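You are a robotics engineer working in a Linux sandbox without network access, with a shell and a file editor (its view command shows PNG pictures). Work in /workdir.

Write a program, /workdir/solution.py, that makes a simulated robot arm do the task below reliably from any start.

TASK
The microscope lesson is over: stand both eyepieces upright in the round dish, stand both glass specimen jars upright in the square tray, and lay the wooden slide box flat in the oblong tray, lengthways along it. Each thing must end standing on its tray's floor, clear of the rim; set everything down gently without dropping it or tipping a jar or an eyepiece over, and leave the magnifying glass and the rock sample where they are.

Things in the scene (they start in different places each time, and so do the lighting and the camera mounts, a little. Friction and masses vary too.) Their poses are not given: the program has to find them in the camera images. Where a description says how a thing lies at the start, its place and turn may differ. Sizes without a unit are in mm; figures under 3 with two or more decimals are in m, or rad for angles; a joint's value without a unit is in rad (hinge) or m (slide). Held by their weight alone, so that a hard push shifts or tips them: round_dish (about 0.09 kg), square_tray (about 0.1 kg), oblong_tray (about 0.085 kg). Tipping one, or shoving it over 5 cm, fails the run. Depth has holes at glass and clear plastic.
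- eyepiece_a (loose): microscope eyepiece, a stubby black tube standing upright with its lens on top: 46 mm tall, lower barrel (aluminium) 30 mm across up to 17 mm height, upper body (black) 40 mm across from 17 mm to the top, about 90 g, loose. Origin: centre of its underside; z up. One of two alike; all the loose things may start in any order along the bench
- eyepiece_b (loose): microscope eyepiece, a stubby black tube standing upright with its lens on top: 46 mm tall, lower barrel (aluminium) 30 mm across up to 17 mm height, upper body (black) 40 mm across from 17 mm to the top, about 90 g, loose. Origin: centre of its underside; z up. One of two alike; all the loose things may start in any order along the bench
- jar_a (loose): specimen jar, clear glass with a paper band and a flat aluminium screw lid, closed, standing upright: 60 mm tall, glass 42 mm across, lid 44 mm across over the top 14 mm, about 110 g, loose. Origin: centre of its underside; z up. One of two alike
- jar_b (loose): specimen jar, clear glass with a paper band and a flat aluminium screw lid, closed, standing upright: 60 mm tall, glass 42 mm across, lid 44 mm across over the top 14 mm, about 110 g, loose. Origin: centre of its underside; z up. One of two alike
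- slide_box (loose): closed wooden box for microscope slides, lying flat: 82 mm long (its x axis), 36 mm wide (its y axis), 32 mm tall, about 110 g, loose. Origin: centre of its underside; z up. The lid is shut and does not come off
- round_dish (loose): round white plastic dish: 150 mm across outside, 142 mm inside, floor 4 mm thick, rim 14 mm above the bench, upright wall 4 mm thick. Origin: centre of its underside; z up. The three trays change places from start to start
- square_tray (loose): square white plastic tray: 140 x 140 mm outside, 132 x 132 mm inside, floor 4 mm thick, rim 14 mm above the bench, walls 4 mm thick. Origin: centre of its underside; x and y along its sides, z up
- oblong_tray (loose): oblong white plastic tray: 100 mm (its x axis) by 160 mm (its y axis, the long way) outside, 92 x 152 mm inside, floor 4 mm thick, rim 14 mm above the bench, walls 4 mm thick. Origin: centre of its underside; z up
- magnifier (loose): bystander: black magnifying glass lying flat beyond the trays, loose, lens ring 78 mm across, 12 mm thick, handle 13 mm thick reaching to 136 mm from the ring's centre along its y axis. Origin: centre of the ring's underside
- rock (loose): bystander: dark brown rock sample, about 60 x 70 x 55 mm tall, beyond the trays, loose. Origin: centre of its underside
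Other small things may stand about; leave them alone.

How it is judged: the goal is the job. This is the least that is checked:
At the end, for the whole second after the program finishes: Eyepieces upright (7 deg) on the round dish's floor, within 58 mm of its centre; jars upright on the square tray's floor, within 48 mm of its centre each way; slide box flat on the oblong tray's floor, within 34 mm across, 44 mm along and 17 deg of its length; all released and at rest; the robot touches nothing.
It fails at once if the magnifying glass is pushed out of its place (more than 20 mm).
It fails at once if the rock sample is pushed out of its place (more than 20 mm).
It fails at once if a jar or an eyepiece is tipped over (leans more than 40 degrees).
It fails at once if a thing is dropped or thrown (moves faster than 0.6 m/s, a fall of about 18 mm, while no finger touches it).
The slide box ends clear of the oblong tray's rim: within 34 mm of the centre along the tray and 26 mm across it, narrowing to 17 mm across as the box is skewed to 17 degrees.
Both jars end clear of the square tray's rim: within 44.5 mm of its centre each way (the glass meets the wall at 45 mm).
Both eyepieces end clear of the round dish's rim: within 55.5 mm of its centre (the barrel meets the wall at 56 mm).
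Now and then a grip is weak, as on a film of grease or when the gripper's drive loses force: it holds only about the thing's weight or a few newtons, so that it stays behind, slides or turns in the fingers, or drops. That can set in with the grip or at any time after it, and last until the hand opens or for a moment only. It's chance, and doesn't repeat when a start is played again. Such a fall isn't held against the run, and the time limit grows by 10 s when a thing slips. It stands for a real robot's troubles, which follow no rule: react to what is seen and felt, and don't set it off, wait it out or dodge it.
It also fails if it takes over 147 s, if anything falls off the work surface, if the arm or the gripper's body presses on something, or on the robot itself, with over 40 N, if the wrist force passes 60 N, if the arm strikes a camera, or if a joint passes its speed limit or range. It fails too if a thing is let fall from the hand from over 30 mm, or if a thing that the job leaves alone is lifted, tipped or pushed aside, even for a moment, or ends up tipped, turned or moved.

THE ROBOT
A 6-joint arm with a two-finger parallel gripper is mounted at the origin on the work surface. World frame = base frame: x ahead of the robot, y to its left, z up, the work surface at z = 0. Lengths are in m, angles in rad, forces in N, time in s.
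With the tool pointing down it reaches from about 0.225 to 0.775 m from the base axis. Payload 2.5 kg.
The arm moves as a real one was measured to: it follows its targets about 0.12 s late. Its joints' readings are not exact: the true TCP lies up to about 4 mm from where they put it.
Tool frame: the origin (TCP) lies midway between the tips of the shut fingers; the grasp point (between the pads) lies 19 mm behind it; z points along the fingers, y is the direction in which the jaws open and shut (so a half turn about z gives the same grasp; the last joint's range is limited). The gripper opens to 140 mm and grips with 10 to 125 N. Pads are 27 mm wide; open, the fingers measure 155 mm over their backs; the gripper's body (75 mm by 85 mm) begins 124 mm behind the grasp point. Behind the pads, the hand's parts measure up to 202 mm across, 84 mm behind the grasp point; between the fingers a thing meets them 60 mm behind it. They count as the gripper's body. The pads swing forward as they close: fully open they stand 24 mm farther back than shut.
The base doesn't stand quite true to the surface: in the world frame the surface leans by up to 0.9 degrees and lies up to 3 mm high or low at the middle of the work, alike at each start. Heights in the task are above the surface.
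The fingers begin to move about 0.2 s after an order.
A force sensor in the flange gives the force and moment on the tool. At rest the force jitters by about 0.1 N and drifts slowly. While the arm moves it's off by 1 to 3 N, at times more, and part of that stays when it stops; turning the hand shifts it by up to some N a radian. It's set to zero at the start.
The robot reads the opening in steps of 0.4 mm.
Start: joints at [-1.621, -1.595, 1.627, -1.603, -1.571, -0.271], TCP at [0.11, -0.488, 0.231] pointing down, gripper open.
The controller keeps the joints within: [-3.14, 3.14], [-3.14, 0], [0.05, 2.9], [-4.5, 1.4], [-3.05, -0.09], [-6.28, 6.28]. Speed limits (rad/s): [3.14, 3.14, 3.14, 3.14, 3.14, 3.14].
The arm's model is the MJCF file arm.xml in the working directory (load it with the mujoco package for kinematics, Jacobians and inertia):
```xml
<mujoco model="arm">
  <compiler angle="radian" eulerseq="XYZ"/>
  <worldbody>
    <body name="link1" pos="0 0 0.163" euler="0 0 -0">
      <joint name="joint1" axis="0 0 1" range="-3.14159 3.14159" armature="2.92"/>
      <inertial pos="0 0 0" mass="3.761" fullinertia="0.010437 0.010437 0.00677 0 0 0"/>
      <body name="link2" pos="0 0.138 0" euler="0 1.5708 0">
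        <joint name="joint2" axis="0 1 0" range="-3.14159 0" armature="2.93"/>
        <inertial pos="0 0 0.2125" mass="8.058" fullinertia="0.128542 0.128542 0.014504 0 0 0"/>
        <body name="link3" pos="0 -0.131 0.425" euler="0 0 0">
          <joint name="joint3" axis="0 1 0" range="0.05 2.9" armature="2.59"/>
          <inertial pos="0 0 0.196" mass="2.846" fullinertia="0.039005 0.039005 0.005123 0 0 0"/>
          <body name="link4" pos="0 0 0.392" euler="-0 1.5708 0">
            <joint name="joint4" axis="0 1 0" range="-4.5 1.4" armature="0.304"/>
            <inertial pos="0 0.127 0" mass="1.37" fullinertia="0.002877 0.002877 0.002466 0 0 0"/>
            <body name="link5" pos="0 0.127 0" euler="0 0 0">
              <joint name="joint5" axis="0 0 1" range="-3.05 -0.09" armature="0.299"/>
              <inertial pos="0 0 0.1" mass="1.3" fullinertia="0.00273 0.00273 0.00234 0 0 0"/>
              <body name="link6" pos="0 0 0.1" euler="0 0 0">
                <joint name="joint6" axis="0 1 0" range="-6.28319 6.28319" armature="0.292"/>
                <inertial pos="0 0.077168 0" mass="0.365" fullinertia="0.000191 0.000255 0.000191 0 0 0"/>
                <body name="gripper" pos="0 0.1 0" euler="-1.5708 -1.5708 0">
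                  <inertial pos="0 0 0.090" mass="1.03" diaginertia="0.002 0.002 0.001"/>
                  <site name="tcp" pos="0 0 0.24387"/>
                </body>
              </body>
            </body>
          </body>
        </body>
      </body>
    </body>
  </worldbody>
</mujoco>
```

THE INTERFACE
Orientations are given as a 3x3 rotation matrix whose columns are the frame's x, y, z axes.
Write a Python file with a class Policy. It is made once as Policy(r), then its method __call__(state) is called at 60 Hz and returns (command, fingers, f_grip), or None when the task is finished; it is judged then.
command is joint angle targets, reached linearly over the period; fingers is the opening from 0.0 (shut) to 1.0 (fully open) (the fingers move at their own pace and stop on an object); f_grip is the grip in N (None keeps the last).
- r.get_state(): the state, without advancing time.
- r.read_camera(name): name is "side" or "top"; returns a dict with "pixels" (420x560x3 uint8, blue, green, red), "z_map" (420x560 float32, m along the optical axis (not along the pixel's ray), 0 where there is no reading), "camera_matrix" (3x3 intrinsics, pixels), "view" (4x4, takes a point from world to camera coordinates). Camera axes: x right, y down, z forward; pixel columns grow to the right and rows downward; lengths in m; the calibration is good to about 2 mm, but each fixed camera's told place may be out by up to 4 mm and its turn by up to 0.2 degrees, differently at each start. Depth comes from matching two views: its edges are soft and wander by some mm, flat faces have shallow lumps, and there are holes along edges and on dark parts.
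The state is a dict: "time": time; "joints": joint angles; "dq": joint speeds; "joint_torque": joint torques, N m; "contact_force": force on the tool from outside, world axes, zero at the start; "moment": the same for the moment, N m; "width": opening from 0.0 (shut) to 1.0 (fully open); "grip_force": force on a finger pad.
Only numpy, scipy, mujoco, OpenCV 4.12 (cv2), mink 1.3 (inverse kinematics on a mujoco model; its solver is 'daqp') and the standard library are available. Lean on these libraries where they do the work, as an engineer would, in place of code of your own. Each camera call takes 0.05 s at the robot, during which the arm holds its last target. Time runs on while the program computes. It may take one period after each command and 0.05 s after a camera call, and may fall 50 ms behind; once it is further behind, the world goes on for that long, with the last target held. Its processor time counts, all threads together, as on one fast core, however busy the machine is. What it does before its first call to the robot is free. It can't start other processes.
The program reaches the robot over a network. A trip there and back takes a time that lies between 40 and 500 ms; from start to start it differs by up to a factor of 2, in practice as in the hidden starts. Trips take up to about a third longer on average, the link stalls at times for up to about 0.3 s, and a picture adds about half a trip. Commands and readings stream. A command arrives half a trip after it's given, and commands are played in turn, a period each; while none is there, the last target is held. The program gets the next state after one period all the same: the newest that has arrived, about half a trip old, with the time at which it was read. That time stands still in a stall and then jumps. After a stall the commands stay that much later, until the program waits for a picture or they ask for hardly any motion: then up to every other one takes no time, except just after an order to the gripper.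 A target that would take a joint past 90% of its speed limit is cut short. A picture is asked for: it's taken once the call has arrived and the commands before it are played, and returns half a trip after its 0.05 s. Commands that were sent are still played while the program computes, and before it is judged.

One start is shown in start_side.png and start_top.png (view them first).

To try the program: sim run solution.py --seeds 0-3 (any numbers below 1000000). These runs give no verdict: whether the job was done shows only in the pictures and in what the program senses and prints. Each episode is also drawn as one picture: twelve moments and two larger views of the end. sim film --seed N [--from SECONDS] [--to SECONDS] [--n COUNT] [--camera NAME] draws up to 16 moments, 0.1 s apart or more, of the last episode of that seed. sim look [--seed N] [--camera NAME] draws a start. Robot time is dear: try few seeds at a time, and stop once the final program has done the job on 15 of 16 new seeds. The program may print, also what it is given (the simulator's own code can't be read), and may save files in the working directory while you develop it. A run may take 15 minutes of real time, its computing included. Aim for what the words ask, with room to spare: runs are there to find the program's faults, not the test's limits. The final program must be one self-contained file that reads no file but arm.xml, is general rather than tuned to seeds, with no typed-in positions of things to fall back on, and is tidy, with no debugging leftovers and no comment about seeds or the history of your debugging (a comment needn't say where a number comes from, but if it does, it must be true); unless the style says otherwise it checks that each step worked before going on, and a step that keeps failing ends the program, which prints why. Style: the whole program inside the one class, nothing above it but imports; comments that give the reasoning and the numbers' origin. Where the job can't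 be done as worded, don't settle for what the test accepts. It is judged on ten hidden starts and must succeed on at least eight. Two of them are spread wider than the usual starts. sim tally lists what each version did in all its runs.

View /workdir/start_side.png

View /workdir/start_top.png

```bash
cd /workdir; ls -la; cat arm.xml; sim --help; sim run --help; sim look --help; sim film --help; nproc; python -V
```

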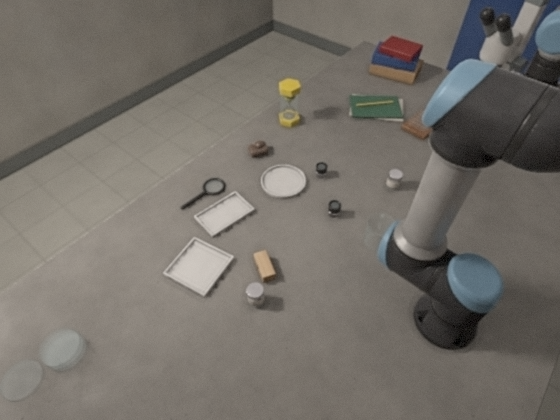

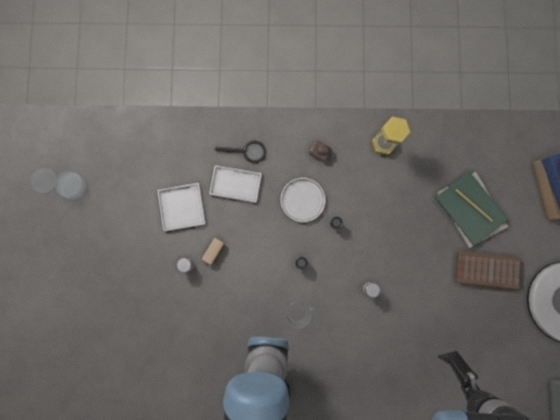

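```text
total 568
drwxr-xr-x  3 agent agent   4096 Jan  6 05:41 .
drwxr-xr-x 23 root  root    4096 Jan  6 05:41 ..
-rw-r--r--  1 agent agent   1910 Jan  1  1970 arm.xml
drwxr-xr-x  2 agent agent   4096 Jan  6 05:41 pics
-rw-r--r--  1 agent agent 297626 Jan  1  1970 start_side.png
-rw-r--r--  1 agent agent 264619 Jan  1  1970 start_top.png
<mujoco model="arm">
  <compiler angle="radian" eulerseq="XYZ"/>
  <worldbody>
    <body name="link1" pos="0 0 0.163" euler="0 0 -0">
      <joint name="joint1" axis="0 0 1" range="-3.14159 3.14159" armature="2.92"/>
      <inertial pos="0 0 0" mass="3.761" fullinertia="0.010437 0.010437 0.00677 0 0 0"/>
      <body name="link2" pos="0 0.138 0" euler="0 1.5708 0">
        <joint name="joint2" axis="0 1 0" range="-3.14159 0" armature="2.93"/>
        <inertial pos="0 0 0.2125" mass="8.058" fullinertia="0.128542 0.128542 0.014504 0 0 0"/>
        <body name="link3" pos="0 -0.131 0.425" euler="0 0 0">
          <joint name="joint3" axis="0 1 0" range="0.05 2.9" armature="2.59"/>
          <inertial pos="0 0 0.196" mass="2.846" fullinertia="0.039005 0.039005 0.005123 0 0 0"/>
          <body name="link4" pos="0 0 0.392" euler="-0 1.5708 0">
            <joint name="joint4" axis="0 1 0" range="-4.5 1.4" armature="0.304"/>
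            <inertial pos="0 0.127 0" mass="1.37" fullinertia="0.002877 0.002877 0.002466 0 0 0"/>
            <body name="link5" pos="0 0.127 0" euler="0 0 0">
              <joint name="joint5" axis="0 0 1" range="-3.05 -0.09" armature="0.299"/>
              <inertial pos="0 0 0.1" mass="1.3" fullinertia="0.00273 0.00273 0.00234 0 0 0"/>
              <body name="link6" pos="0 0 0.1" euler="0 0 0">
                <joint name="joint6" axis="0 1 0" range="-6.28319 6.28319" armature="0.292"/>
                <inertial pos="0 0.077168 0" mass="0.365" fullinertia="0.000191 0.000255 0.000191 0 0 0"/>
                <body name="gripper" pos="0 0.1 0" euler="-1.5708 -1.5708 0">
                  <inertial pos="0 0 0.090" mass="1.03" diaginertia="0.002 0.002 0.001"/>
                  <site name="tcp" pos="0 0 0.24387"/>
                </body>
              </body>
            </body>
          </body>
        </body>
      </body>
    </body>
  </worldbody>
</mujoco>usage: sim [-h] {run,look,film,tally} ...

positional arguments:
  {run,look,film,tally}

options:
  -h, --help            show this help message and exit
usage: sim run [-h] [--seeds SEEDS] [--film] program

positional arguments:
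  program

options:
  -h, --help     show this help message and exit
  --seeds SEEDS
  --film
usage: sim look [-h] [--seed SEED] [--camera CAMERA]

options:
  -h, --help       show this help message and exit
  --seed SEED
  --camera CAMERA
usage: sim film [-h] [--seed SEED] [--from START] [--to STOP] [--n N]
                [--camera CAMERA]

options:
  -h, --help       show this help message and exit
  --seed SEED
  --from START
  --to STOP
  --n N
  --camera CAMERA
4
Python 3.13.15
```

```bash
cd /workdir; mkdir -p dev data; cat > dev/cap.py <<'E'
import numpy as np, pickle, time, os
class Policy:
    def __init__(s, r):
        s.r=r
        d={'st':r.get_state(),'f':[]}
        for i in range(4):
            for n in('top','side'):
                d['f'].append((n,r.read_camera(n))); print(n,r.get_state()['time'])
        k=len(os.listdir('/workdir/data'))
        pickle.dump(d,open('/workdir/data/c%d_%d.pkl'%(time.time()*1000,os.getpid()),'wb'))
        print(d['st']); 
        for n,f in d['f'][:2]: print(f['camera_matrix'],np.linalg.inv(f['view']))
    def __call__(s,st): return None
E
sim run dev/cap.py --seeds 0-1; ls data pics; for s in 2 3 4 5; do sim look --seed $s --camera top; done
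```

```text
seed 0: ran (2.41 s)
  peaks (forces smoothed over 0.04 s; joint_speed as a share of its limit): {'wrist_N': 0.04, 'joint_speed': 0.0}
  printed:
    top 0.1167
    side 0.25
    top 0.3917
    side 0.5333
    top 0.6667
    side 0.8083
    top 0.9417
    side 1.0833
    {'time': 0.0, 'joints': array([-1.621308, -1.5945  ,  1.627212, -1.6035  , -1.5708  , -0.27132 ]), 'dq': array([ 4.51613449e-04, -3.28507909e-04, -9.50452799e-04, -5.95601860e-04,
           -7.69804510e-04, -9.12415177e-05]), 'joint_torque': array([ 1.38796154e-01, -2.28278392e+01, -2.36898225e+01, -2.64195078e+00,
           -5.50968390e-03,  6.85455936e-03]), 'contact_force': array([0., 0., 0.]), 'moment': array([-5.30276971e-05, -7.46116640e-04,  4.51333715e-04]), 'grip_force': 0.0, 'width': 0.9991142857142856}
    [[411.20248527   0.         275.71913327]
     [  0.         411.20248527 211.09838828]
     [  0.           0.           1.        ]] [[-0.00590542 -0.99258911  0.12137542  0.41789365]
     [-0.99995558  0.00496986 -0.00800921 -0.02051306]
     [ 0.00734664 -0.12141733 -0.99257436  1.3575343 ]
     [ 0.          0.          0.          1.        ]]
    [[380.13909128   0.         278.75273751]
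     [  0.         380.13909128 205.37191667]
     [  0.           0.           1.        ]] [[-0.76758061 -0.47779538  0.42723714  0.07747382]
     [-0.64073955  0.55482234 -0.53068352  0.59507102]
     [ 0.01651742 -0.68109012 -0.73201327  0.89556515]
     [ 0.          0.          0.          1.        ]]
seed 1: ran (2.34 s)
  peaks (forces smoothed over 0.04 s; joint_speed as a share of its limit): {'wrist_N': 0.04, 'joint_speed': 0.0}
  printed:
    top 0.1083
    side 0.2333
    top 0.3667
    side 0.4917
    top 0.625
    side 0.7583
    top 0.8833
    side 1.0167
    {'time': 0.0, 'joints': array([-1.621296, -1.5945  ,  1.6272  , -1.603512, -1.5708  , -0.271296]), 'dq': array([-0.0002508 ,  0.00016665, -0.00080064, -0.00021513,  0.0011848 ,
            0.00079504]), 'joint_torque': array([ 1.42530514e-01, -2.28504208e+01, -2.36812994e+01, -2.63939338e+00,
            1.35197839e-02,  1.60027202e-02]), 'contact_force': array([0., 0., 0.]), 'moment': array([0.00864792, 0.00576494, 0.00325863]), 'grip_force': 0.0, 'width': 0.9991142857142856}
    [[411.20248527   0.         275.71913327]
     [  0.         411.20248527 211.09838828]
     [  0.           0.           1.        ]] [[-0.02043806 -0.99157652  0.12789954  0.40200734]
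     [-0.99978191  0.01972087 -0.00687141 -0.0108791 ]
     [ 0.00429124 -0.12801208 -0.99176332  1.38080246]
     [ 0.          0.          0.          1.        ]]
    [[380.13909128   0.         278.75273751]
     [  0.         380.13909128 205.37191667]
     [  0.           0.           1.        ]] [[-0.78821375 -0.44804835  0.42186699  0.07664924]
     [-0.61531545  0.58525284 -0.52807766  0.61003495]
     [-0.01029453 -0.67581935 -0.7369954   0.91073335]
     [ 0.          0.          0.          1.        ]]
2 run
data:
c1799214100921_895.pkl
c1799214101171_894.pkl

pics:
picture: /workdir/pics/look_1.png
picture: /workdir/pics/look_2.png
picture: /workdir/pics/look_3.png
picture: /workdir/pics/look_4.png
```

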